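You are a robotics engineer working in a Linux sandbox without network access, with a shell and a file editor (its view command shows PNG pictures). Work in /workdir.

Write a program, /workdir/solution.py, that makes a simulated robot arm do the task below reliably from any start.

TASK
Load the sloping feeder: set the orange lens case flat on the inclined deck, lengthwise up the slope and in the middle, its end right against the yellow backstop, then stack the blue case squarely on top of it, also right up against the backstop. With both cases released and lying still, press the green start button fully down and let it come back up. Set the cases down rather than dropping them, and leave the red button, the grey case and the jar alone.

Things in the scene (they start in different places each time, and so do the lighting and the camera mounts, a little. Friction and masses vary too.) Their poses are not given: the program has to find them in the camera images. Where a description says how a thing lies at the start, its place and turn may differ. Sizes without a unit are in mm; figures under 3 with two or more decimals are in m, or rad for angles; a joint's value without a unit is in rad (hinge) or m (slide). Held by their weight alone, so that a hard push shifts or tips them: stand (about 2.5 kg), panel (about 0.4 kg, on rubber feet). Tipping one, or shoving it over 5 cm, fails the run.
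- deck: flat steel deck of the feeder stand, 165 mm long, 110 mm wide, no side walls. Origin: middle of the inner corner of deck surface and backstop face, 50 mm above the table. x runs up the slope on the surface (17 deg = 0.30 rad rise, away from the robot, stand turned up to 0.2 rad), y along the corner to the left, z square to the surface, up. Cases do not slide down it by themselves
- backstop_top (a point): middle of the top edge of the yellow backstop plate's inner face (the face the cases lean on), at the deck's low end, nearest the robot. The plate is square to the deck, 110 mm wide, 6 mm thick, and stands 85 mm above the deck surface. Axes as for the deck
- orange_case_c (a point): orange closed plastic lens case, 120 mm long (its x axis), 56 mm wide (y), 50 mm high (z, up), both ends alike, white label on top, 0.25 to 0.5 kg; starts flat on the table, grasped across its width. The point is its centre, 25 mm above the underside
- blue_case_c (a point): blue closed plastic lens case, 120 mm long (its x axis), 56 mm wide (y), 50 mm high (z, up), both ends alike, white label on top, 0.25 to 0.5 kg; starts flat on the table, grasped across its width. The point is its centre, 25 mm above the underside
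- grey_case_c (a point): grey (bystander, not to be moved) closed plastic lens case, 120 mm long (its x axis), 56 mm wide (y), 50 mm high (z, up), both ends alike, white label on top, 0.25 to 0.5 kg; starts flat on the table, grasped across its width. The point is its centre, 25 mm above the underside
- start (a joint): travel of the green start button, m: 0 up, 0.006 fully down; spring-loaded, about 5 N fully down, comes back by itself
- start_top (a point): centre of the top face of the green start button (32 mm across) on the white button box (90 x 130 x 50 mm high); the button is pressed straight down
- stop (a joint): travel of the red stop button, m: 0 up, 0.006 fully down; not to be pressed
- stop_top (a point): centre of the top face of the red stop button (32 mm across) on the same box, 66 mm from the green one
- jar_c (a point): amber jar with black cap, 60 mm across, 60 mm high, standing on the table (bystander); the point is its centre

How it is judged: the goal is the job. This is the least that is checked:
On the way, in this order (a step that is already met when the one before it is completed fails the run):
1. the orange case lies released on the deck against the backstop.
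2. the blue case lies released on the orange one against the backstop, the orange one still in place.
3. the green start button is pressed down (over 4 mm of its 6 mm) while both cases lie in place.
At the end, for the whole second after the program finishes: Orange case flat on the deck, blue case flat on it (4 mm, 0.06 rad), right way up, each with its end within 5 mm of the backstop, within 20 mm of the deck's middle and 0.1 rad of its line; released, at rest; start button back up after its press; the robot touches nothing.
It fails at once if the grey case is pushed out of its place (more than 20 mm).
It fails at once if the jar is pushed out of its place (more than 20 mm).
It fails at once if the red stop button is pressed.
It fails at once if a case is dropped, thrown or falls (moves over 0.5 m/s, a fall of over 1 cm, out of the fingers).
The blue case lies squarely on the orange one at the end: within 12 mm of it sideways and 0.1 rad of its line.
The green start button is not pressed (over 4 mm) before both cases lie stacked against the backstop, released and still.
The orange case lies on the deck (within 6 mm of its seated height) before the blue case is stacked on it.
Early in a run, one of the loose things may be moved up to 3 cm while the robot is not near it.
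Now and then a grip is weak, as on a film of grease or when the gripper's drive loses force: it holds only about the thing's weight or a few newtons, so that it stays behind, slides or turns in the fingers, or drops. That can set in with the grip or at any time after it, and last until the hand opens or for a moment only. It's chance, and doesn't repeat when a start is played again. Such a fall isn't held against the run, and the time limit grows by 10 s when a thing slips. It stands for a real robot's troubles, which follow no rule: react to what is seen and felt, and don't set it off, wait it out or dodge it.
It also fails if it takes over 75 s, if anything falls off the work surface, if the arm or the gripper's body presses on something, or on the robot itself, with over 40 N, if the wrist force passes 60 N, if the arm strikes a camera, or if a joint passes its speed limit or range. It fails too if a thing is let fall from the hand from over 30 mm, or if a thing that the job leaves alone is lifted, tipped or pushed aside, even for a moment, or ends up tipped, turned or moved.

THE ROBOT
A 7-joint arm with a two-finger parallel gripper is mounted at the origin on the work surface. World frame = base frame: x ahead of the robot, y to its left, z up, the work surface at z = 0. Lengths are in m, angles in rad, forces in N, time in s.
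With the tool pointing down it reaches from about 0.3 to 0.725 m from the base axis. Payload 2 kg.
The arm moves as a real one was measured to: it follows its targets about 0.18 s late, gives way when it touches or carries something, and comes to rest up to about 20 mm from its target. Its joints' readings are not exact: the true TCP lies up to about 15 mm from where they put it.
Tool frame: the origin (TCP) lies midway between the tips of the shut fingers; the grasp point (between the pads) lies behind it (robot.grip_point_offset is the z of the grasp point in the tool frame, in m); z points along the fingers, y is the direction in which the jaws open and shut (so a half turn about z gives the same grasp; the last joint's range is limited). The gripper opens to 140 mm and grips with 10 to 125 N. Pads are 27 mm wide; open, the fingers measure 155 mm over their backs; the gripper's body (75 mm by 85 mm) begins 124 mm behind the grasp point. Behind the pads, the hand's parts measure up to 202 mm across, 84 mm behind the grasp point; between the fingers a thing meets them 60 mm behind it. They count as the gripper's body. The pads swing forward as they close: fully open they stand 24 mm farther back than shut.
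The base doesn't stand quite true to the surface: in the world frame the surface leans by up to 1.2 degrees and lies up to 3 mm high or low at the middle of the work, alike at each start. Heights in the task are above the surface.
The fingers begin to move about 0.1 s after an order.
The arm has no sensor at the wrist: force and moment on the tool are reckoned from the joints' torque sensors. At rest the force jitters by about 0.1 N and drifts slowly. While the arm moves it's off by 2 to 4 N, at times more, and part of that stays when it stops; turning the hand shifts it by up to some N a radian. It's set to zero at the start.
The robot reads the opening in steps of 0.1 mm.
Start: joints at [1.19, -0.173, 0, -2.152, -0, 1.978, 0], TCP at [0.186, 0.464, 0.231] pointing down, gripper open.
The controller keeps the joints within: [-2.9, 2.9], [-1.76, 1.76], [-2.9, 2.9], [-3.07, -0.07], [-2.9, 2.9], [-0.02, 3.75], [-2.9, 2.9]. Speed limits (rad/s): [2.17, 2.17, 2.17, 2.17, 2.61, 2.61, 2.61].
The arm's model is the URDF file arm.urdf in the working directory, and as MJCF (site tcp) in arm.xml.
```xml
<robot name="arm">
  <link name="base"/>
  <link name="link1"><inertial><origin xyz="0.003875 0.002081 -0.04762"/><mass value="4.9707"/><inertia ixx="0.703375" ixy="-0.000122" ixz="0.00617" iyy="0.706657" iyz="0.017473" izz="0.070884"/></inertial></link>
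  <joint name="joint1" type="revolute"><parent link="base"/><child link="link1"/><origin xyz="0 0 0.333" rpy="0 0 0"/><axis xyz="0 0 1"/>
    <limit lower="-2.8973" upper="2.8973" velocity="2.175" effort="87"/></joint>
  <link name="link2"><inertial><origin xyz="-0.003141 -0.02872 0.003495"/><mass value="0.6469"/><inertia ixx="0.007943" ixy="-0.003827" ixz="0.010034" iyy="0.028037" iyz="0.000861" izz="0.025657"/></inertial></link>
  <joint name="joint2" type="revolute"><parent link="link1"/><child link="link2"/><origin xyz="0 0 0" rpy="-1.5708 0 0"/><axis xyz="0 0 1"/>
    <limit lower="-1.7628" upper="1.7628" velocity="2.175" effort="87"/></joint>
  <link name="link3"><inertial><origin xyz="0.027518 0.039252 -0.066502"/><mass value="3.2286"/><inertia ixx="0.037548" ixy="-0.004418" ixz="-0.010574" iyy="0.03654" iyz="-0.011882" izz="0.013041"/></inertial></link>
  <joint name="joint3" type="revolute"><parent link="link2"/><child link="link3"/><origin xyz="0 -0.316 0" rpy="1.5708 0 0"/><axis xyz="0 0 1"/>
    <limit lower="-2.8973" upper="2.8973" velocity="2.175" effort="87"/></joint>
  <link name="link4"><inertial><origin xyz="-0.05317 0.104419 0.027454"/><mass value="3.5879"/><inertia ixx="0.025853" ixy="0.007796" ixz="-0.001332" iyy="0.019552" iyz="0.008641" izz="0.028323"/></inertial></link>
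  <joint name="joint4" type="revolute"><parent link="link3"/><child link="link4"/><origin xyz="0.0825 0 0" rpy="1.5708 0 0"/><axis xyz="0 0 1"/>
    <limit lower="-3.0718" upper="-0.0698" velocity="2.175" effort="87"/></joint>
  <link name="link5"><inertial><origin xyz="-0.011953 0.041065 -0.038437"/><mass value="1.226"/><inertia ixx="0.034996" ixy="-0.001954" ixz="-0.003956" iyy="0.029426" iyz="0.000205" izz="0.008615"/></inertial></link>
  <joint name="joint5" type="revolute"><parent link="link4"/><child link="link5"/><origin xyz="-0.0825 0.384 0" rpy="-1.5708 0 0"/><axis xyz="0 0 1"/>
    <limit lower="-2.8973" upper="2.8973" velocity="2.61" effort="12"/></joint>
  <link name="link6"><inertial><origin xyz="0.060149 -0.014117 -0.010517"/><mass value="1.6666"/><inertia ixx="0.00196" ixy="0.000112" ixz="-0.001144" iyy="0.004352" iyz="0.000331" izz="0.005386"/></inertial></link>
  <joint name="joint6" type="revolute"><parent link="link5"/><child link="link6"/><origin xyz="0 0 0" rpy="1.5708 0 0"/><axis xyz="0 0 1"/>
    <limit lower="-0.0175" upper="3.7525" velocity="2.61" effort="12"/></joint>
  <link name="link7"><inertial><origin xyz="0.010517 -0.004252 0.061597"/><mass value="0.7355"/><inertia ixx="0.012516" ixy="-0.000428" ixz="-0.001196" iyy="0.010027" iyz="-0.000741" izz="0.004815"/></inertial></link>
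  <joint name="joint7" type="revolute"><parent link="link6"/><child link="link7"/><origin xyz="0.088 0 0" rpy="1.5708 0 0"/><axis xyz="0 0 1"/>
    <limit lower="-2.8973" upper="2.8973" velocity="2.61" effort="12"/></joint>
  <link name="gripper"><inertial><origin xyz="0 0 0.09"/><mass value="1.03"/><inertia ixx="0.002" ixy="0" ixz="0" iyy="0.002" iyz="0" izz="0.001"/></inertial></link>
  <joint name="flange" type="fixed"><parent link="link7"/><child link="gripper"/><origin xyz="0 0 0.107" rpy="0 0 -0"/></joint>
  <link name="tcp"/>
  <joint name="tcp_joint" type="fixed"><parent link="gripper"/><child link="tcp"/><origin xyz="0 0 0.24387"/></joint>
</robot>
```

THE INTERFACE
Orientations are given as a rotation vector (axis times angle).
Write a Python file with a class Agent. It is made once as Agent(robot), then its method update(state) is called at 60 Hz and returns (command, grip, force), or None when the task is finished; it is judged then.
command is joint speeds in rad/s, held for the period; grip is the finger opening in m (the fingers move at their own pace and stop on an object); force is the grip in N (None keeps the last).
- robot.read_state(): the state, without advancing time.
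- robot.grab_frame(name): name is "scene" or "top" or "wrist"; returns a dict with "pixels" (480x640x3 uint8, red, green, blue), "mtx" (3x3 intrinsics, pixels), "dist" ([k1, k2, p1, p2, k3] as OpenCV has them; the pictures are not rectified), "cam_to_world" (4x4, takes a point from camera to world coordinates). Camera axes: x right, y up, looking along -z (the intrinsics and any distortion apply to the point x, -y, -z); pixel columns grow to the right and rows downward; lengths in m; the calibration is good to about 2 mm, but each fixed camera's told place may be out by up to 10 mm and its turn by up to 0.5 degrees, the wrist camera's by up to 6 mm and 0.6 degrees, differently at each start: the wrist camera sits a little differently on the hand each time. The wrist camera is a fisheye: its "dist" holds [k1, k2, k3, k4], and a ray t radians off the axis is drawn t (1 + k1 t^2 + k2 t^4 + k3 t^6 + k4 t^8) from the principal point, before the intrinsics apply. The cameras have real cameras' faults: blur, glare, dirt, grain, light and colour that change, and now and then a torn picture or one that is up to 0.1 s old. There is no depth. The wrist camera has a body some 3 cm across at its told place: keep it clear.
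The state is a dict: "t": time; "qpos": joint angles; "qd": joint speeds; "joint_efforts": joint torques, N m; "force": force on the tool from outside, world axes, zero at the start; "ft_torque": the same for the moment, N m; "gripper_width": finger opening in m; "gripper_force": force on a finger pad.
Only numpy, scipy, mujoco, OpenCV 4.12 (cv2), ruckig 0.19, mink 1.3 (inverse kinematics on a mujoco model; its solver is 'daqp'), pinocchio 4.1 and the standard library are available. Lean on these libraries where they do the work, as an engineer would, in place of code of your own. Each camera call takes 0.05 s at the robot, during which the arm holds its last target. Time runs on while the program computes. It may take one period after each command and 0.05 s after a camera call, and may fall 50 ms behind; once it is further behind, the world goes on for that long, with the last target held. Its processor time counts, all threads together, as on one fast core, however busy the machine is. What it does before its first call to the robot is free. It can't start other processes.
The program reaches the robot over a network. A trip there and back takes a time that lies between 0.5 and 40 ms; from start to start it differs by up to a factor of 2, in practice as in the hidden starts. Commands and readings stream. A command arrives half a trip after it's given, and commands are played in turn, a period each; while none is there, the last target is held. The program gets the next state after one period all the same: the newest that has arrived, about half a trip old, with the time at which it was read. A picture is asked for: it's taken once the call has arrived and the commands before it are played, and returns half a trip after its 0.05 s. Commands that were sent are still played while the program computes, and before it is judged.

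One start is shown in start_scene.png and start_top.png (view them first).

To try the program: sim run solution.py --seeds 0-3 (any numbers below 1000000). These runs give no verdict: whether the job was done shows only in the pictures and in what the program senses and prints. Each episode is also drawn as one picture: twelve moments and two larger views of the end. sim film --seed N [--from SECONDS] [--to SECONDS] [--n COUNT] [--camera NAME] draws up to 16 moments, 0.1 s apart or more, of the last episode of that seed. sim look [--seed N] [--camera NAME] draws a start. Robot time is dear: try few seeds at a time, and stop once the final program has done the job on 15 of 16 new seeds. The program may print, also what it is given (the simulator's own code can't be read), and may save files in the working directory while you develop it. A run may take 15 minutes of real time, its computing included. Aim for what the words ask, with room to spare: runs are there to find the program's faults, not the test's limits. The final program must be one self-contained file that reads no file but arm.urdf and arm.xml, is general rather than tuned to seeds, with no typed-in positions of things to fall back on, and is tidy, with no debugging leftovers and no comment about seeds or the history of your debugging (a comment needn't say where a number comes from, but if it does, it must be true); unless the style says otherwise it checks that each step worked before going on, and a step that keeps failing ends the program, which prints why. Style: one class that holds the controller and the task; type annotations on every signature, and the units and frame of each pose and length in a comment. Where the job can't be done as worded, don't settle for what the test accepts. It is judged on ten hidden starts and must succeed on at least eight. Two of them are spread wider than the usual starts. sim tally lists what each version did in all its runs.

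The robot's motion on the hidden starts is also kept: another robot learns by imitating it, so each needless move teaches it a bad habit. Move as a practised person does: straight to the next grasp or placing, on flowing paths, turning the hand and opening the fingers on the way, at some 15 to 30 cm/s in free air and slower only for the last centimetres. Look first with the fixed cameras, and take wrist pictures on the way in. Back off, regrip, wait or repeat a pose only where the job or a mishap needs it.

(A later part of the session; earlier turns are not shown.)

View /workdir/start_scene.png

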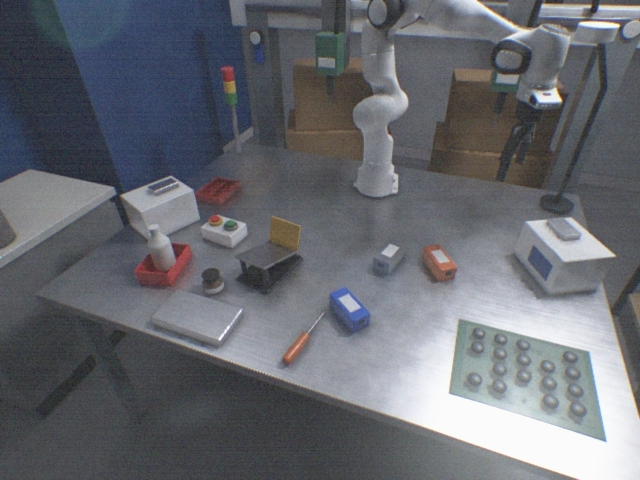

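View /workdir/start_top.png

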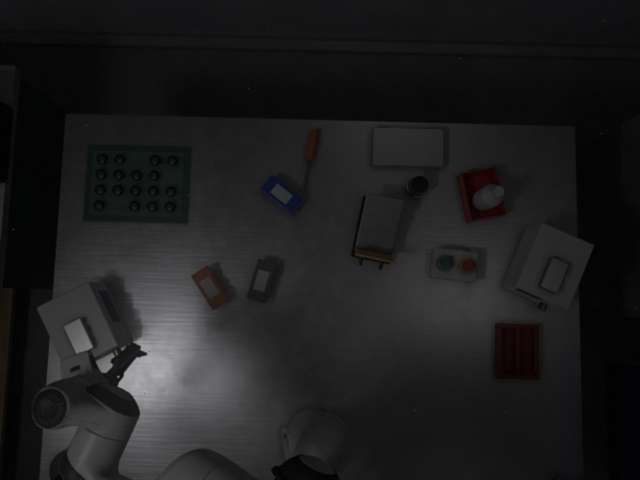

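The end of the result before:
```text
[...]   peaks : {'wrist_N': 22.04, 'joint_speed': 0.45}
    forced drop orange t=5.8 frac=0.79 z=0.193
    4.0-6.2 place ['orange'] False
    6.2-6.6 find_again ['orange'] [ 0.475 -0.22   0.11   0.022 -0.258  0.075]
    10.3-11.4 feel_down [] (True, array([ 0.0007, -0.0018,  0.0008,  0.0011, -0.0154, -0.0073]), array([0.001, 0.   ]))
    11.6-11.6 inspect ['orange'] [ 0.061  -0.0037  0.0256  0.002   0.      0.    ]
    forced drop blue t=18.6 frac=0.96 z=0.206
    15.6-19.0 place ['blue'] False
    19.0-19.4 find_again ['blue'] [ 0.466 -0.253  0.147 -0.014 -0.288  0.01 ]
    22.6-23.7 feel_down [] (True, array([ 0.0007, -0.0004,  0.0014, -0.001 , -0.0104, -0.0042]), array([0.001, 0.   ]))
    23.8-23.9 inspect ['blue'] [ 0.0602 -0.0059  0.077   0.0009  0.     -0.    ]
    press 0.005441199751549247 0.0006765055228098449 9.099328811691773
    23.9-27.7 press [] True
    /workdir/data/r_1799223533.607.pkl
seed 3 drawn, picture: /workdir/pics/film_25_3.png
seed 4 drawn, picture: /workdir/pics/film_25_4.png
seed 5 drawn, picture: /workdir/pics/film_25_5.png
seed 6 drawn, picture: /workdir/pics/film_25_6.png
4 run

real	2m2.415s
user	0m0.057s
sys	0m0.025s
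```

View /workdir/pics/film_25_4.png

```bash
cd /workdir; python an.py 542.725 >/dev/null; python -c "
from an import *
L=load('534.333')
k=[i for i,f in enumerate(L['f']) if 6.0<f[2]['t']<7.3 or 17.3<f[2]['t']<19.2 or 24.7<f[2]['t']<25.1];print(k,[L['f'][i][0] for i in k]);frames(L,k[:12],crop=np.s_[0:480,0:640],z=.8)
L=load('542.725')
for s in L['s']:
    if 14.5<s['st']['t']<15.3: print(round(s['st']['t'],2),s['st']['gripper_width'],round(s['st']['gripper_force'],1),s['hand'][2,3].round(4))
"
```

View /workdir/pics/p.png

View /workdir/pics/f.png

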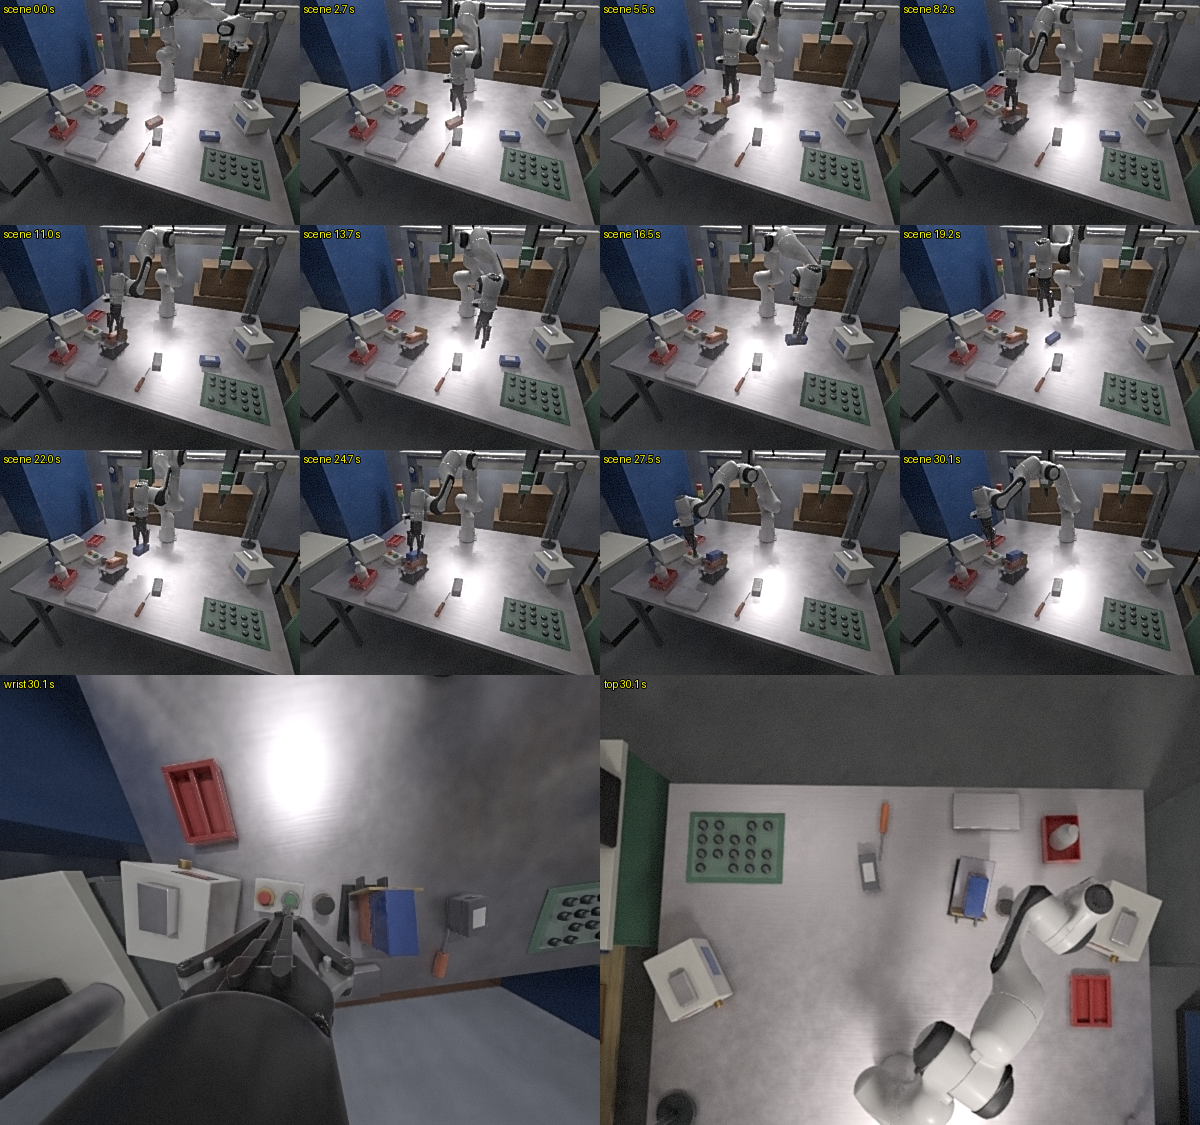

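```text
[15, 16, 17, 18, 19, 40, 41, 42, 43, 60, 61] ['wrist', 'wrist', 'wrist', 'wrist', 'wrist', 'wrist', 'scene', 'top', 'wrist', 'wrist', 'wrist']
14.51 0.069937 0.0 0.0218
14.53 0.065817 0.0 0.0218
14.54 0.061696999999999995 0.0 0.0217
14.56 0.057474 0.2 0.0217
14.57 0.054280999999999996 49.0 0.0219
14.64 0.053559999999999997 73.3 0.0229
14.66 0.053559999999999997 73.3 0.0226
14.68 0.053559999999999997 75.1 0.0222
14.69 0.053559999999999997 73.3 0.0223
14.71 0.053559999999999997 73.6 0.0223
14.72 0.053559999999999997 73.6 0.0223
14.74 0.053559999999999997 73.5 0.0223
14.76 0.053559999999999997 73.5 0.0224
14.78 0.053559999999999997 73.2 0.0225
14.79 0.053559999999999997 73.1 0.0226
14.81 0.053559999999999997 73.1 0.0227
14.82 0.054383999999999995 50.9 0.0228
14.89 0.055517 14.4 0.025
14.91 0.055517 13.7 0.026
14.93 0.055517 13.2 0.0273
14.94 0.055517 12.7 0.0288
14.96 0.055517 12.2 0.0304
14.97 0.055517 11.7 0.0323
14.99 0.055517 11.1 0.0344
15.01 0.055517 10.6 0.0366
15.03 0.055517 10.0 0.0391
15.04 0.055517 9.4 0.0418
15.06 0.055517 8.7 0.0447
15.07 0.055517 7.9 0.0478
15.14 0.03811 0.0 0.0615
15.16 0.031312 0.0 0.0653
15.18 0.024617 0.0 0.069
15.19 0.017818999999999998 0.0 0.0728
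15.21 0.011124 0.0 0.0766
15.22 0.004532 0.0 0.0804
15.24 0.001339 0.0 0.0841
15.26 0.000412 0.0 0.0877
15.28 0.002781 0.0 0.0912
15.29 0.006386 0.0 0.0947
```

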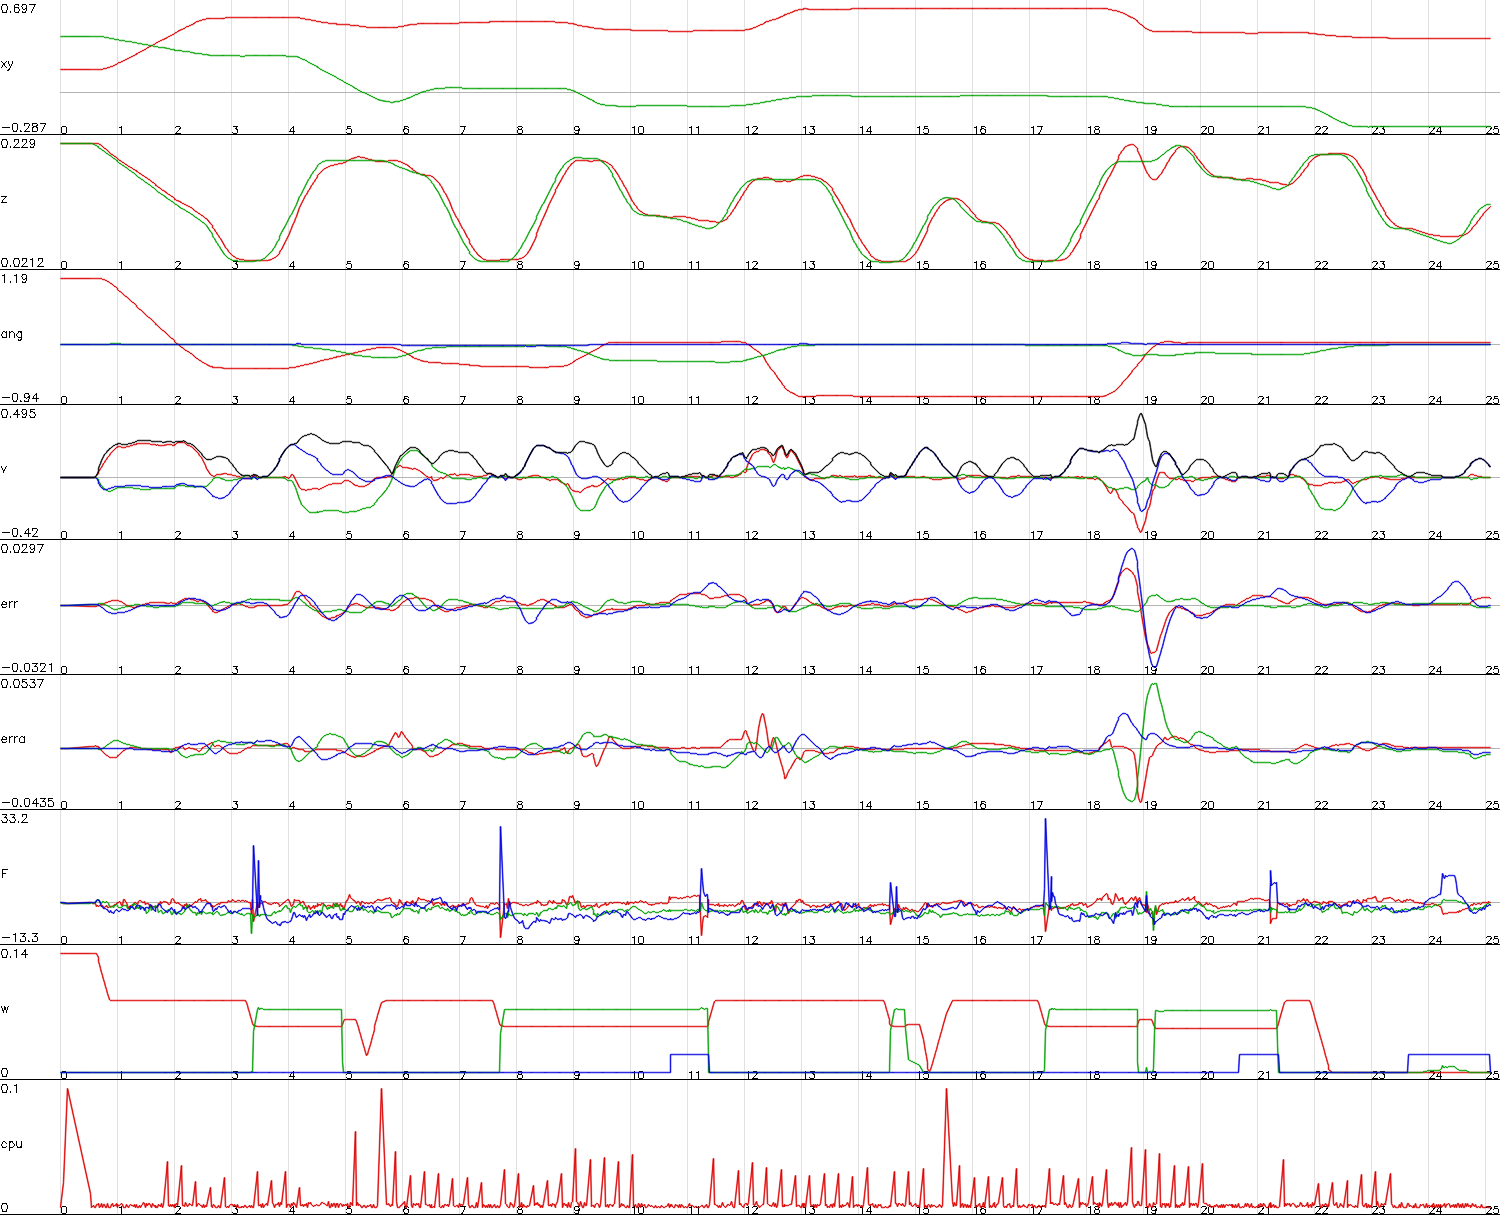

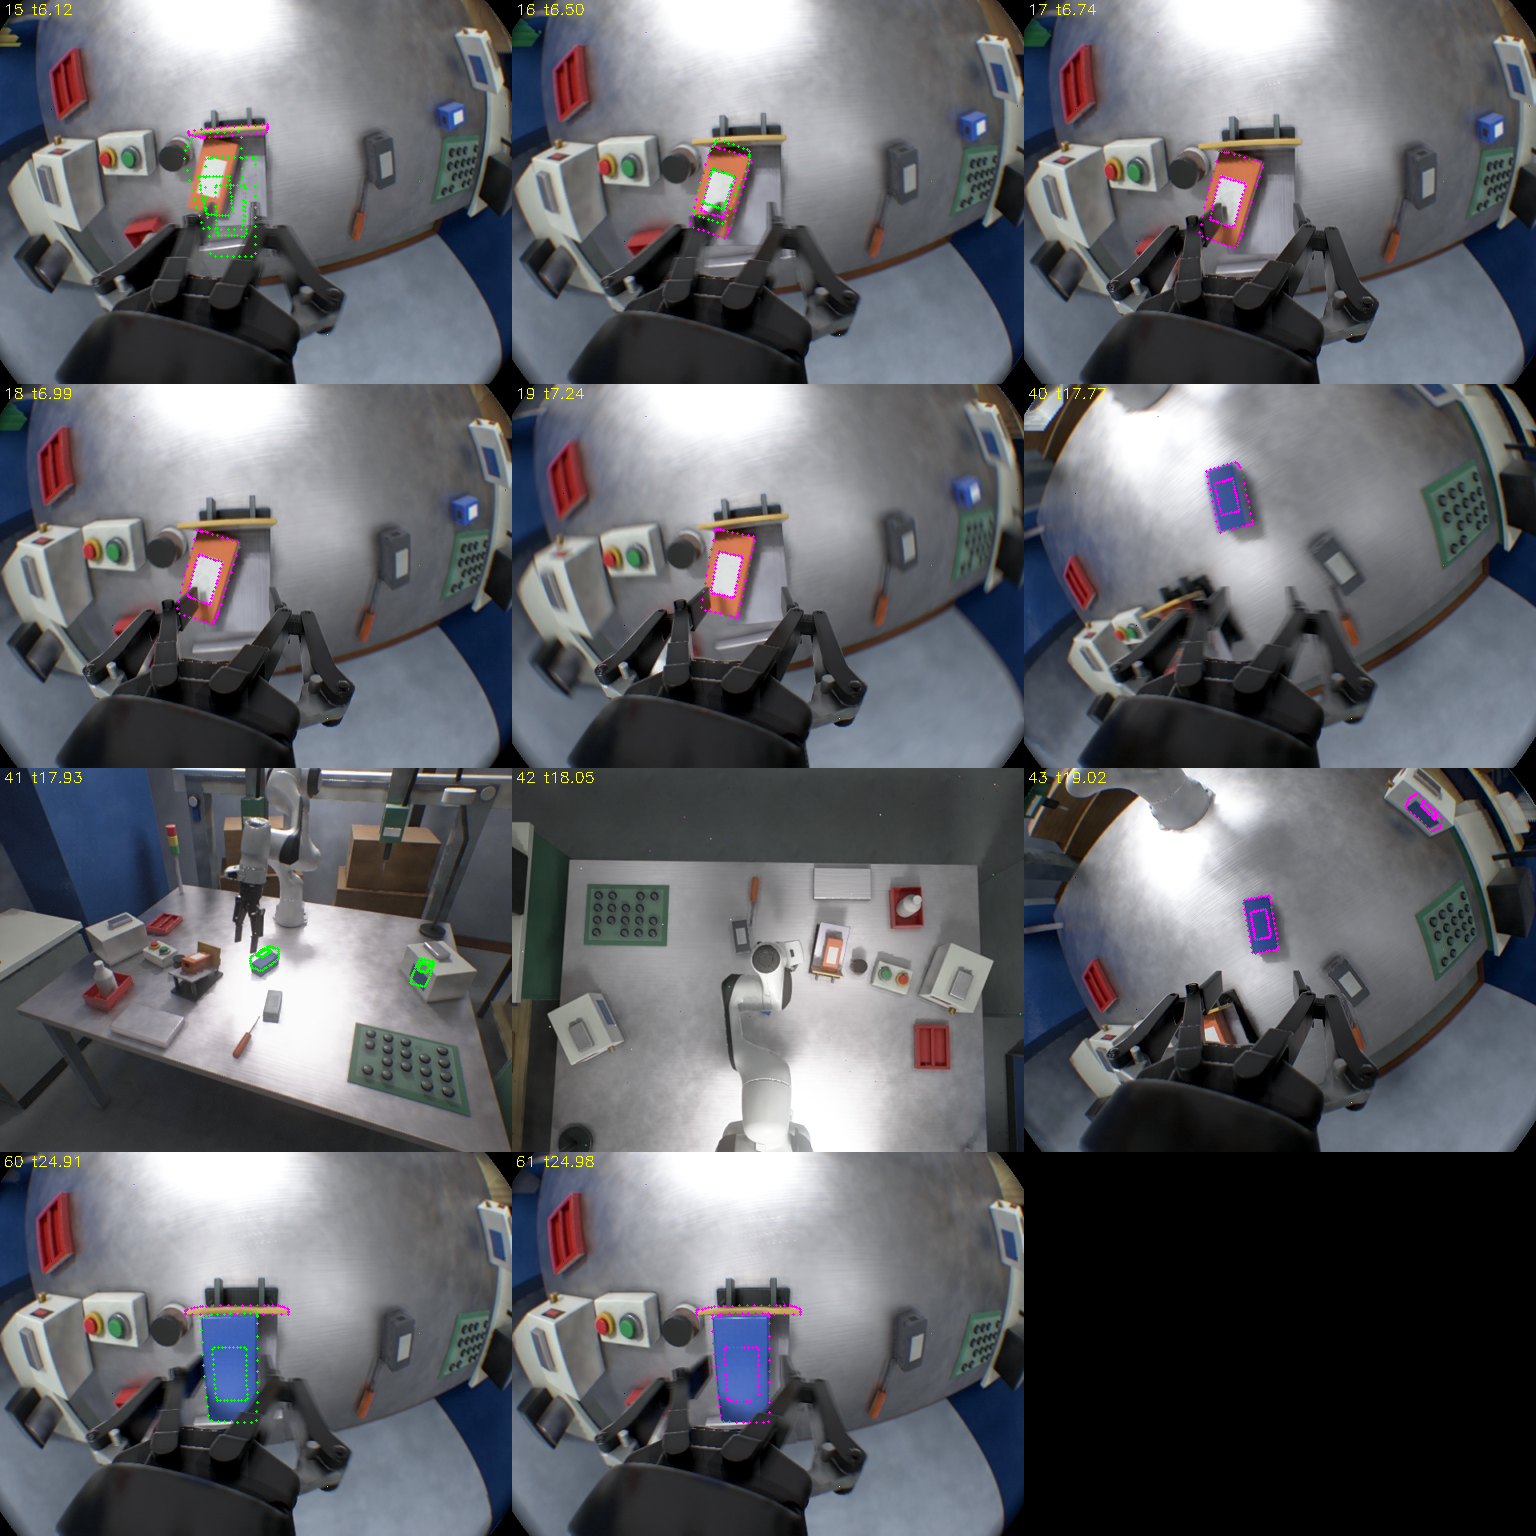

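```bash
cd /workdir; python - <<'E'
from ed import Ed
e=Ed()
e.rep('''# ---------------------------------------------------------------- vision
''','''def lying(case: Array, yaw: float) -> tuple[Array, Array]:
    """A case's pose (world frame) with its axes renamed so that z is up and x is the longer
    level one, pointing nearest to yaw (rad); and its size (m) along those axes."""
    up = int(np.argmax(np.abs(case[2, :3])))
    z = case[:3, up] * np.sign(case[2, up])
    x = case[:3, 2 if up == 0 else 0]
    x = x * np.sign(x[:2] @ (np.cos(yaw), np.sin(yaw)) + 1e-9)
    frame = case.copy()
    frame[:3, :3] = np.c_[x, np.cross(z, x), z]
    return frame, np.abs(frame[:3, :3].T @ case[:3, :3]) @ CASE


# ---------------------------------------------------------------- vision
''')
e.rep('''

# ---------------------------------------------------------------- the arm''','''

def clutter(view: View, places: Array, radius: float) -> Array:
    """The strongest edge within radius (m) of each place (m, world frame) in an overhead picture."""
    shade = np.log(cv2.GaussianBlur(view["rgb"].mean(axis=2), (0, 0), 1.5) + 10.0)
    reach = int(radius * view["mtx"][0, 0] / view["pose"][2, 3])
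    disc = cv2.getStructuringElement(cv2.MORPH_ELLIPSE, (2 * reach + 1, 2 * reach + 1))
    edges = cv2.dilate(np.float32(np.hypot(*np.gradient(shade))), disc)
    return cv2.remap(edges, np.float32(project(view, places)[None]), None, cv2.INTER_NEAREST, borderValue=1.0)[0]


# ---------------------------------------------------------------- the arm''')
e.between('SPEED = 0.27','class Agent','''SPEED = 0.27                             # m/s, level travel
GRIP_FORCE = 70.0                        # N
FINGER_ROOM = 0.014                      # m, between each open finger and the case
GRASP_DEPTH = 0.035                      # m, TCP below the top of the case
LOW_THINGS = 0.060                       # m, tallest loose thing above the table
FEEDER_TOP = 0.132                       # m, backstop above the table
CLEARANCE = 0.025                        # m, kept above those in passing
BUMP = 12.0                              # N, rise in force that ends a descent
HOVER = (0.007, 0.0, 0.012)              # m, off the seat in deck axes, where touch takes over
OVERTRAVEL = 0.011                       # m, how far past its seen place a contact is sought
ATTEMPTS = 4                             # tries at any one step
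CASES = ("orange", "blue")               # in the order of loading
LEVEL = np.eye(4)                        # world axes


''')
e.rep('''        self.plan.max_acceleration = [0.7, 0.7, 0.6, 3.0, 1.5, 1.5]
        self.plan.max_jerk = [4.0, 4.0, 3.5, 15.0, 8.0, 8.0]
''','''        self.jacobian = np.eye(6, 7)                     # of the TCP at the reference, world axes
''')
e.between('        self.sightings: dict','    # ------------------------------------------------------------ control','''        self.sightings: dict[str, list[Array]] = {colour: [] for colour in HUES}  # m, world frame
        self.loaded: dict[str, Array] = {}               # poses of the cases in place, deck frame
        self.table = 0.0                                 # m, world z of the table
        self.overview: View = {}                         # the first overhead picture
        self.mount = np.eye(4)                           # wrist camera's pose, hand frame
        self.held: str | None = None
        self.span = CASE[1]                              # m, the held case between the pads
        self.in_hand = np.eye(4)                         # held case's pose, hand frame
        self.as_grasped = np.eye(4)                      # the same just after the grasp
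        self.task = self.run()

''')
e.rep('jacobian, inertial = np.zeros((6, 7)), np.zeros(7)','jacobian, inertial = self.jacobian, np.zeros(7)')
e.between('        way = np.abs(goal','    def glide','''        way = (goal - self.reference())[:2]
        # Far out the elbow must turn fast for little travel, so the hand goes slower there.
        joint_rate = np.abs(np.linalg.pinv(self.jacobian)[:4, :2] @ way).max() / (np.linalg.norm(way) + 0.01)  # rad/m
        pace = float(np.clip(1.0 / (SPEED * joint_rate + 1e-6), 0.5, 1.0))
        share = (np.abs(way) + 0.02) / np.linalg.norm(np.abs(way) + 0.02)
        level = np.clip(np.abs(self.plan.current_velocity[:2]), pace * SPEED * share, pace * SPEED)
        together, alone = ruckig.Synchronization.Time, ruckig.Synchronization.No
        self.plan.control_interface = ruckig.ControlInterface.Position
        self.plan.per_dof_synchronization = [together, together, together if slant else alone] + [together] * 3
        self.plan.max_velocity = [*level, 0.2, 1.4, 0.8, 0.8]
        self.plan.max_acceleration = [0.7, 0.7, 0.6, 3.0, 1.5, 1.5]
        self.plan.max_jerk = [4.0, 4.0, 3.5, 15.0, 8.0, 8.0]
        self.plan.target_position, self.plan.target_velocity = goal, np.zeros(6)

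''')
e.between('            pitch = max(self.plan.target','        return top + CLEARANCE','''            top -= min(transform(pose((0, 0, 0), *end_pose[3:]) @ self.in_hand, CASE_SHAPE)[:, 2].min()
                       for end_pose in (start, end))
''')
e.rep('clears all things between two places (m, world frame)','clears all things between two hand coordinates (m and rad, world frame)')
e.between('    def travel','        while self.state["t"] < deadline','''    def travel(self, aim: Callable[[], Array], watch: Callable[[float], Step], ready: Callable[[], bool],
               give_up: Callable[[], bool] = lambda: False) -> Step:
        """Rises, crosses and, once ready, comes down to hand coordinates (m and rad, world frame)
        in one arc; whether it got there. On the way, watch is given the level distance left (m)
        and may sharpen the aim. A bump or the loss of a held case ends the move."""
        origin, crossing = self.reference(), False
        watched, deadline = self.state["t"], self.state["t"] + 7.0
''')
e.rep('landing = content and','landing = ready() and')
e.rep('content = yield from watch(distance)','yield from watch(distance)')
e.rep('''            if len(self.things) == len(heights):
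''','''            if len(self.things) == len(heights):
                self.overview = views[0]
''')
e.between('    def sharpen','','''    def sharpen(self, view: View, colour: str) -> None:
        """Updates a thing's pose from a wrist picture, if it is seen well there."""
        known, sightings = self.things[colour], self.sightings[colour]
        turns = (0.0,) if sightings or colour == "green" else (0.0, -0.2, 0.2)
        guesses = [pose(known[:3, 3], turn) @ pose(-known[:3, 3]) @ known for turn in turns]
        score, guess = match(view, colour, guesses, 0.06)
        tilt = 0.1 if colour in CASES and np.abs(known[2, :3]).max() < 0.9999 else 0.0
        rise = 0.0 if colour == "green" or (colour == "yellow" and self.loaded) else 0.01
        quality, seen = fit(view, colour, guess, LEVEL, (0.02, 0.02, rise, tilt, tilt, 0.2 * (colour != "green")))
        if score > 0.55 and quality > 0.5 and abs(seen[2, 3] - known[2, 3]) < 0.03:
            sightings[:] = sightings[-2:] + [seen[:3, 3].copy()]
            if len(sightings) == 3:
                seen[:3, 3] = np.median(sightings, axis=0)
            self.things[colour] = seen

    def sure_of(self, colour: str) -> bool:
        """Whether two of the latest wrist pictures agree on where a thing is."""
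        return any(np.all(np.abs(a - b) < (0.008, 0.008, 0.015))
                   for a, b in itertools.combinations(self.sightings[colour], 2))

    def check_grip(self, view: View) -> None:
        """Updates the held case's pose in the hand from a wrist picture, if it is seen well there."""
        hand, spread = view["pose"] @ np.linalg.inv(self.mount), (0.01, 0.005, 0.01, 0, 0.1, 0)
        quality, seen = fit(view, self.held, hand @ self.in_hand, hand, spread)
        if quality < 0.6:
            guesses = [hand @ pose((0, 0, -sunk), 0.0, turn) @ self.in_hand
                       for sunk in (0.0, 0.015) for turn in (-0.5, -0.25, 0.0, 0.25, 0.5)]
            retry = fit(view, self.held, match(view, self.held, guesses, 0.02)[1], hand, spread)
            quality, seen = max((quality, seen), retry, key=lambda result: result[0])
        if quality > 0.5:
            self.in_hand = np.linalg.inv(hand) @ seen
            if self.slip()[1] < 0.06:  # within the fit's doubt: square it up about the top face
                top, square = np.array([0.0, 0.0, CASE[2] / 2]), self.as_grasped[:3, :3]
                self.in_hand[:3, 3] += self.in_hand[:3, :3] @ square.T @ top - top
                self.in_hand[:3, :3] = square

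    def slip(self) -> tuple[float, float]:
        """How far the held case has slid (m) and turned (rad) in the fingers."""
        change = np.linalg.inv(self.as_grasped) @ self.in_hand
        return float(np.linalg.norm(change[:3, 3])), float(Rotation.from_matrix(change[:3, :3]).magnitude())

    def lost_case(self) -> bool:
        """Whether the fingers have closed on nothing where they should hold a case."""
        return self.held is not None and self.state["gripper_width"] < self.span - 0.010

    def inspect(self, colour: str) -> Step:
        """A case's pose in the deck frame, from a wrist picture that shows both; None if it doesn't."""
        view = yield from self.look("wrist")
        guess = match(view, "yellow", [self.things["yellow"]], 0.02)[1]
        deck_quality, deck = fit(view, "yellow", guess, LEVEL, (0.01, 0.01, 0.005, 0, 0, 0.1))
        last = coordinates(np.linalg.inv(self.things["yellow"]) @ self.things[colour])
        guess = match(view, colour, [deck @ pose(last[:3], last[3])], 0.03)[1]
        quality, case = fit(view, colour, guess, deck, (0.01, 0.01, 0.005, 0, 0, 0.1))
        return np.linalg.inv(deck) @ case if min(deck_quality, quality) > 0.5 else None

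    def fallen_poses(self, view: View, colour: str) -> list[list[Array]]:
        """Groups of poses (world frame) in which a loose case could explain a blob of its colour:
        one group for each bed and each face it may lie on."""
        quarter = np.pi / 2
        faces = [pose((0, 0, CASE[2 - k % 2] / 2), 0.0, 0.0, k * quarter) for k in range(4)]
        faces += [pose((0, 0, CASE[0] / 2), 0.0, quarter, k * quarter) for k in range(4)]
        beds = [pose((*place[:2], self.table)) for place in candidates(view, colour, self.table + CASE[2] / 2)]
        for layer in range(1 + len(set(self.loaded) - {colour})):
            bed = self.things["yellow"] @ pose((0.07, 0.0, layer * CASE[2]))
            for place in candidates(view, colour, bed[2, 3] + CASE[2] / 2):
                x, y, _ = transform(np.linalg.inv(bed), place)
                if np.hypot(x, y) < 0.10:
                    beds.append(bed @ pose((x, y, 0.0)))
        return [[bed @ pose((0, 0, 0), yaw) @ face for yaw in np.arange(0.0, np.pi if k < 4 else quarter, np.pi / 12)]
                for bed in beds if np.linalg.norm(bed[:2, 3] - self.reference()[:2]) < 0.35
                for k, face in enumerate(faces)]

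    def find_again(self, colour: str) -> Step:
        """Lets go, and finds where and on which face a case lies that has got away."""
        self.held, self.touching, self.opening = None, False, max(self.opening, self.span + 2 * FINGER_ROOM)
        yield from self.wait(0.4)
        for attempt in range(ATTEMPTS):
            wrist, scene = (yield from self.look("wrist")), (yield from self.look("scene"))
            for view, other in [(wrist, scene), (scene, wrist)][:1 + (attempt > 0)]:
                matches = sorted((match(view, colour, poses, 0.03) for poses in self.fallen_poses(view, colour)),
                                 key=lambda result: -result[0])
                ranked = []
                for guess in [guess for score, guess in matches[:6] if score > 0.6]:
                    quality, case = fit(view, colour, guess, LEVEL, (0.02, 0.02, 0.005, 0.1, 0.1, 0.2))
                    likely = match(view, colour, [case], 0.01)[0] + 0.5 * match(other, colour, [case], 0.03)[0]
                    if quality > 0.65:
                        ranked.append((likely + 0.3 * quality, case))
                if ranked:
                    self.things[colour] = max(ranked, key=lambda result: result[0])[1]
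                    self.sightings[colour] = [self.things[colour][:3, 3].copy()] * (view is wrist)
                    return
            now = self.reference()  # the hand may hide it: draw up and back for a wider view
            inward = np.clip(np.hypot(*now[:2]) - 0.40, 0.0, 0.06) / np.hypot(*now[:2])
            self.move_to(np.r_[now[:2] * (1.0 - inward * (attempt > 0)), max(now[2], self.table + 0.27), now[3], 0, 0])
            yield from self.wait(1.0)
        raise RuntimeError(f"the {colour} case got away and is not to be seen")

    def free_place(self) -> Array:
        """A bare place on the table (m, world frame) with room to tilt the hand."""
        places = np.array([(reach * np.cos(bearing), reach * np.sin(bearing), self.table)
                           for reach in (0.40, 0.44, 0.48, 0.52, 0.56) for bearing in np.linspace(-0.9, 0.9, 25)])
        feeder = transform(self.things["yellow"], np.array([0.06, 0.0, 0.0]))
        places = places[np.linalg.norm((places - feeder)[:, :2], axis=1) > 0.30]
        return places[np.argmin(clutter(self.overview, places, 0.11))]

    # ------------------------------------------------------------ handling a case
    def pick(self, colour: str, hold: Array, span: float) -> Step:
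        """Grasps a case that is span (m) wide between the pads, with the hand at the pose hold
        (m, case's frame); whether it is in the fingers."""
        self.span, self.opening = span, min(span + 2 * FINGER_ROOM, 0.14)

        def aim() -> Array:
            """The grasp, shifted so that the fingers come down along a tilted case's sides."""
            goal, up = coordinates(self.things[colour] @ hold), lying(self.things[colour], 0.0)[0][:2, 2]
            goal[:2] += up * np.clip(self.reference()[2] - goal[2] - 0.02, 0.0, 0.05)
            return goal

        def watch(distance: float) -> Step:
            if distance < 0.20:
                self.sharpen((yield from self.look("wrist")), colour)

        def ready() -> bool:
            return self.sure_of(colour) and self.state["gripper_width"] > self.opening - 0.008

        if not (yield from self.travel(aim, watch, ready)):
            return False
        self.opening = 0.0
        yield from self.wait(0.5, lambda: self.state["gripper_force"] > 0.5 * GRIP_FORCE)
        if abs(self.state["gripper_width"] - span) > 0.009:
            return False
        self.held, self.in_hand = colour, np.linalg.inv(hold)
        self.in_hand[:3, 3] = transform(np.linalg.inv(self.hand()), self.things[colour][:3, 3]) * (1, 0, 1)
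        self.as_grasped = self.in_hand.copy()
        self.check_grip((yield from self.look("wrist")))
        self.as_grasped = self.in_hand.copy()
        return True

    def pick_from_above(self, colour: str, next_yaw: float) -> Step:
        """Grasps a case across its width, whichever way round needs the least turning
        on the way there and on to a hand yaw (rad); whether it is in the fingers."""
        case = self.things[colour]
        bearing = np.arctan2(case[1, 3], case[0, 3])
        frame, size = lying(case, np.clip((self.reference()[3] + next_yaw) / 2, bearing - 1.0, bearing + 1.0))
        hold = np.linalg.inv(case) @ frame @ pose((0, 0, size[2] / 2 - GRASP_DEPTH))
        return (yield from self.pick(colour, hold, size[1]))

    def feel_down(self, bed: Array, backstop: bool) -> Step:
        """Lowers the held case by touch until its centre is about at a pose (world frame, z up from
        the bed), first against the backstop and then down along it if there is one; whether its
        bed was felt."""
        axes, begun, bias = bed[:3, :3], self.state["t"], self.force(4)
        against, down = not backstop, False
        while self.state["t"] < begun + 3.0 and not self.lost_case():
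            if self.state["t"] < begun + 0.15:
                bias = self.force(6)
            push, _, load = (self.force() - bias) @ axes  # N
            gap, _, lift = transform(np.linalg.inv(bed), (self.hand() @ self.in_hand)[:3, 3])  # m
            held_back = (self.hand()[:3, 3] - self.reference()[:3]) @ axes[:, 0]  # m
            self.touching |= max(push, load) > 2.0
            against |= (push > 1.5 + max(load, 0.0) and held_back > 0.0055) or gap < -OVERTRAVEL
            down = load > 5.5
            if against and (down or lift < -OVERTRAVEL):
                break
            inward = np.clip(0.012 * (3.5 + max(load, 0.0) * (not against) - push), -0.02, 0.03)
            downward = 0.035 if against else np.clip(min(3.0 * (lift - 0.008), 0.01 * (2.0 - load)), -0.01, 0.02)
            self.glide(-axes @ (inward * (backstop and gap > -OVERTRAVEL), 0.0, downward))
            yield
        self.glide(np.zeros(3))
        if not (against and down):  # a weak grip gives way before the bed is felt: see if it is there
            self.check_grip((yield from self.look("wrist")))
            down = abs(transform(np.linalg.inv(bed), (self.hand() @ self.in_hand)[:3, 3])[2]) < 0.005
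        return down and not self.lost_case()

    def release(self) -> Step:
        """Opens the fingers and eases off the contact."""
        case = self.hand() @ self.in_hand
        self.things[self.held], self.sightings[self.held] = case, [case[:3, 3].copy()]
        self.opening, self.held = min(self.span + 2 * FINGER_ROOM, 0.14), None
        self.move_to(coordinates(self.hand()))
        opened = yield from self.wait(1.0, lambda: self.state["gripper_width"] > self.span + 0.004)
        self.touching = False
        if not opened:
            raise RuntimeError("the fingers do not open")

    def set_down(self, case: Array) -> Step:
        """Sets the held case down at a pose (world frame) and lets go, or finds it if it gets away."""
        colour, bed = self.held, lying(case, 0.0)[0]

        def watch(distance: float) -> Step:
            if distance < 0.15:
                self.check_grip((yield from self.look("wrist")))

        def aim() -> Array:
            return coordinates(pose((0, 0, HOVER[2])) @ case @ np.linalg.inv(self.in_hand))

        for _ in range(ATTEMPTS):
            self.touching = False
            miss = np.linalg.inv(case) @ self.hand() @ self.in_hand
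            near = np.linalg.norm(miss[:3, 3]) < 1.5 * HOVER[2] and np.trace(miss[:3, :3]) > 2.9
            if (near or (yield from self.travel(aim, watch, lambda: True))) and (yield from self.feel_down(bed, False)):
                return (yield from self.release())
            if self.lost_case():
                return (yield from self.find_again(colour))
            case = pose((0, 0, -0.005)) @ case
            bed = lying(case, 0.0)[0]
        raise RuntimeError(f"cannot set the {colour} case down")

    def turn_over(self, colour: str) -> Step:
        """One step towards righting a fallen case: carries it to a free place, or, once it is
        there, gives it a quarter turn by grasping with the hand tilted one way and setting it
        down with the hand tilted the other."""
        case, place = self.things[colour], self.free_place()
        bearing = np.arctan2(place[1], place[0])
        frame, size = lying(case, bearing)
        axis = case[:3, 1 if size[2] > 0.1 else 0] * (1, 1, 0)  # the case turns about this, world axes
        axis *= np.sign(axis @ np.cross(case[:3, 2], (0, 0, 1)) + 1e-9) / np.linalg.norm(axis)
        askew = wrap(bearing - np.arctan2(axis[1], axis[0]))
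        if np.linalg.norm(frame[:2, 3] - place[:2]) > 0.04 or abs(askew) > 0.3:
            if not (yield from self.pick_from_above(colour, bearing)):
                return (yield from self.find_again(colour))
            yaw = bearing + wrap(self.reference()[3] + askew - bearing)
            hand = pose(place, yaw) @ pose((0, 0, size[2] / 2) - self.as_grasped[:3, 3])
            yield from self.set_down(hand @ self.as_grasped)
        else:
            yaw = self.reference()[3] + wrap(bearing + np.pi / 2 - askew - self.reference()[3])
            sense = np.sign(axis[:2] @ (-np.sin(yaw), np.cos(yaw)))
            span = CASE[1] if size[2] > 0.1 else CASE[0]
            beyond = 0.005 if size[2] > 0.1 else 0.018  # m, TCP past the centre; wide pads stand farther back
            hold = np.linalg.inv(case) @ pose(case[:3, 3], yaw, -sense * np.pi / 4) @ pose((0, 0, -beyond))
            if not (yield from self.pick(colour, hold, span)):
                return (yield from self.find_again(colour))
            turned = self.things[colour].copy()
            turned[:3, :3] = (pose((0, 0, 0), yaw, sense * np.pi / 4) @ np.linalg.inv(hold))[:3, :3]
            turned[2, 3] += (lying(turned, 0.0)[1][2] - size[2]) / 2
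            yield from self.set_down(turned)
        self.move_to(self.reference() + (0, 0, 0.06, 0, 0, 0))
        yield from self.find_again(colour)

    # ------------------------------------------------------------ the task
    def seat(self, colour: str) -> Array:
        """Where a case belongs (m, deck frame): in the middle, or squarely on the first case."""
        if colour == CASES[0]:
            return pose((CASE[0] / 2, 0.0, CASE[2] / 2))
        below = coordinates(self.loaded[CASES[0]])
        return pose((CASE[0] / 2, below[1], 1.5 * CASE[2]), below[3])

    def confirm(self, colour: str) -> Step:
        """Looks whether a case lies where it belongs, and keeps the record of it; None if it is not seen."""
        verdict = None
        for _ in range(3):
            case = yield from self.inspect(colour)
            if case is not None:
                gap, sideways, height, yaw = coordinates(np.linalg.inv(self.seat(colour)) @ case)[:4]
                verdict = gap < 0.0038 and abs(sideways) < 0.009 and abs(height) < 0.008 and abs(yaw) < 0.06
            if verdict:
                self.loaded[colour] = case
                break
        return verdict

    def place(self, colour: str) -> Step:
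        """Carries the held case to the feeder, sets it down against the backstop and lets go;
        whether it got that far. A case that slips early or turns far is not carried on."""
        start = self.reference()

        def bed() -> Array:
            return self.things["yellow"] @ self.seat(colour)

        def aim() -> Array:
            return coordinates(bed() @ pose(HOVER) @ np.linalg.inv(self.in_hand))

        def early() -> bool:
            return np.linalg.norm((self.reference() - start)[:2]) < 0.2 * np.linalg.norm(bed()[:2, 3] - start[:2])

        def watch(distance: float) -> Step:
            if distance < 0.15 or early():
                view = yield from self.look("wrist")
                self.check_grip(view)
                if distance < 0.15:
                    self.sharpen(view, "yellow")

        def slipping() -> bool:
            slid, turned = self.slip()
            weak = self.state["gripper_force"] < 0.3 * GRIP_FORCE
            return turned > 0.4 or (early() and (weak or slid > 0.010 or turned > 0.15))

        for _ in range(ATTEMPTS):
            self.sightings["yellow"], self.touching = [], False
            arrived = yield from self.travel(aim, watch, lambda: self.sure_of("yellow"), slipping)
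            if arrived and (yield from self.feel_down(bed(), True)):
                yield from self.release()
                return True
            if self.lost_case() or slipping():
                break
        return False

    def load(self, colour: str) -> Step:
        """One try at getting an upright case from where it lies to its place on the feeder."""
        if not (yield from self.pick_from_above(colour, coordinates(self.things["yellow"])[3])):
            return (yield from self.find_again(colour))
        if self.table == 0.0:
            self.table = self.things[colour][2, 3] - CASE[2] / 2
        # Both ends are alike: name the case's axes so that they point as the hand's do.
        if self.in_hand[0, 0] < 0:
            half_turn = pose((0, 0, 0), np.pi)
            self.things[colour], self.in_hand, self.as_grasped = (
                matrix @ half_turn for matrix in (self.things[colour], self.in_hand, self.as_grasped))
        if (yield from self.place(colour)):
            self.move_to(self.reference() + (0, 0, 0.05, 0, 0, 0))
            if not (yield from self.confirm(colour)):
                yield from self.find_again(colour)
        elif not self.lost_case():
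            yield from self.set_down(self.things[colour])
        else:
            yield from self.find_again(colour)
            fell_beside = self.things[colour][2, 3] < self.table + DECK_HEIGHT + 0.02
            below = self.things[CASES[0]]
            if self.loaded and fell_beside and np.linalg.norm(self.reference()[:2] - below[:2, 3]) < 0.08:
                if (yield from self.confirm(CASES[0])) is False:  # the fall knocked the first case
                    self.loaded.clear()
                    yield from self.find_again(CASES[0])

    def press(self) -> Step:
        """Presses the start button and comes off it; whether it was felt to go fully down."""
        self.sightings["green"], yaw = [], self.reference()[3]
        self.things["green"][2, 3] = self.things["yellow"][2, 3] - DECK_HEIGHT + BUTTON_HEIGHT

        def aim() -> Array:
            return np.r_[self.things["green"][:3, 3] + (0, 0, 0.016), yaw, 0, 0]

        def watch(distance: float) -> Step:
            if self.hand()[2, 3] > transform(self.things[CASES[1]], CASE_SHAPE)[:, 2].max():
                self.opening = 0.0
            if distance < 0.15:
                self.sharpen((yield from self.look("wrist")), "green")

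        if not (yield from self.travel(aim, watch, lambda: self.sure_of("green") and self.state["gripper_width"] < 0.01)):
            return False
        self.glide(np.array([0.0, 0.0, -0.035]))
        yield from self.wait(0.15)
        bias, self.touching, end = self.force(6), True, self.state["t"] + 2.5
        top = depth = self.hand()[2, 3]  # m, world z where the spring was met, and now
        floor, load = self.things["green"][2, 3] - 0.025, 0.0
        while load < 9.0 and depth > floor and self.state["t"] < end:
            yield
            load, depth = (self.force(5) - bias)[2], self.hand()[2, 3]
            if (self.force(2) - bias)[2] < 2.0:
                top = depth
        self.glide(np.zeros(3))
        yield from self.wait(0.1)
        depth = min(depth, self.hand()[2, 3])
        self.move_to(np.r_[self.reference()[:2], top + 0.05, yaw, 0, 0])
        yield from self.wait(2.0, lambda: self.hand()[2, 3] > top + 0.045)
        self.touching = False
        print("press", top - depth, top - self.things["green"][2, 3], load)
        return load >= 9.0 and top - depth > 0.003

    def run(self) -> Step:
        """The whole job."""
        yield from self.survey()
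        tries: Counter[tuple[str, str]] = Counter()
        while len(self.loaded) < len(CASES):
            colour = CASES[len(self.loaded)]
            step = self.load if self.things[colour][2, 2] > 0.7 else self.turn_over
            tries[colour, step.__name__] += 1
            if tries[colour, step.__name__] > ATTEMPTS + 1:
                raise RuntimeError(f"the step '{step.__name__}' keeps failing with the {colour} case")
            yield from step(colour)
        for _ in range(ATTEMPTS):
            if (yield from self.press()):
                return
        raise RuntimeError(f"the start button was not felt to go down in {ATTEMPTS} tries")
''')
e.rep('from collections import deque','from collections import Counter, deque')
e.rep("verdict = gap < 0.0038 and abs(sideways) < 0.009 and abs(height) < 0.008 and abs(yaw) < 0.06","verdict = bool(gap < 0.0038 and abs(sideways) < 0.009 and abs(height) < 0.008 and abs(yaw) < 0.06)")
e.save()
s=open('devtail.txt').read()
s=s.replace("'put_back'","'set_down', 'turn_over'").replace("    setattr(Agent, name, g)","    g.__name__ = name; setattr(Agent, name, g)").replace("x = coordinates(s.things[a[0]]).round(3)","x = (s.things[a[0]][:3, 3].round(3), s.things[a[0]][2, :3].round(2))")
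open('devtail.txt','w').write(s)
s=open('drop.txt').read()
s=s.replace("s.homes[s.held]","s.things[s.held]").replace("s.rng.uniform(.3, 1.0)","s.rng.uniform(.25, .7)")
open('drop.txt','w').write(s)
E
cat > v.py <<'E'
from an import *
import time
class R:
    def read_state(s): return D[0]['st']
D=[pickle.load(open(f,'rb')) for f in sorted(glob.glob('data/p0*'))]
ims=[]
for d in D:
    A=Agent(R());fr={n:d[n][0] for n in('top','scene','wrist')};A.robot.grab_frame=lambda n:fr[n]
    for _ in A.survey(): pass
    p=A.free_place();im=d['top'][0]['pixels'].copy();c=project(A.overview,p[None])[0];cv2.circle(im,np.int32(c),36,(255,0,255));ims.append(im[110:400,130:560])
cv2.imwrite('pics/f.png',np.vstack([np.hstack(ims[i:i+3]) for i in range(0,12,3)])[...,::-1])
# find_again offline
L=load('534.333')
for k,ks,c in[(40,41,'blue'),(43,41,'blue')]:
    A=Agent(R());S=min(L['s'],key=lambda s:abs(s['st']['t']-L['f'][k][2]['t']));A.things=S['things'];A.loaded={'orange':np.eye(4)};A.plan.current_position=S['ref'];A.table=.002
    A.robot.grab_frame=lambda n:L['f'][k if n=='wrist' else ks][1];A.wait=lambda *a:iter(())
    t=time.process_time()
    for _ in A.find_again(c): pass
    print(A.things[c],time.process_time()-t)
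E
OMP_NUM_THREADS=1 python v.py
```

View /workdir/pics/f.png

```text
[[-0.9318  0.0783 -0.3545  0.4307]
 [ 0.3542 -0.0189 -0.935  -0.0042]
 [-0.0799 -0.9968 -0.0102  0.0241]
 [ 0.      0.      0.      1.    ]] 0.5808734999999992
[[-0.9252 -0.0263 -0.3786  0.4249]
 [ 0.3787  0.0023 -0.9255 -0.0086]
 [ 0.0252 -0.9997  0.0078  0.0241]
 [ 0.      0.      0.      1.    ]] 0.6763520519999986
```

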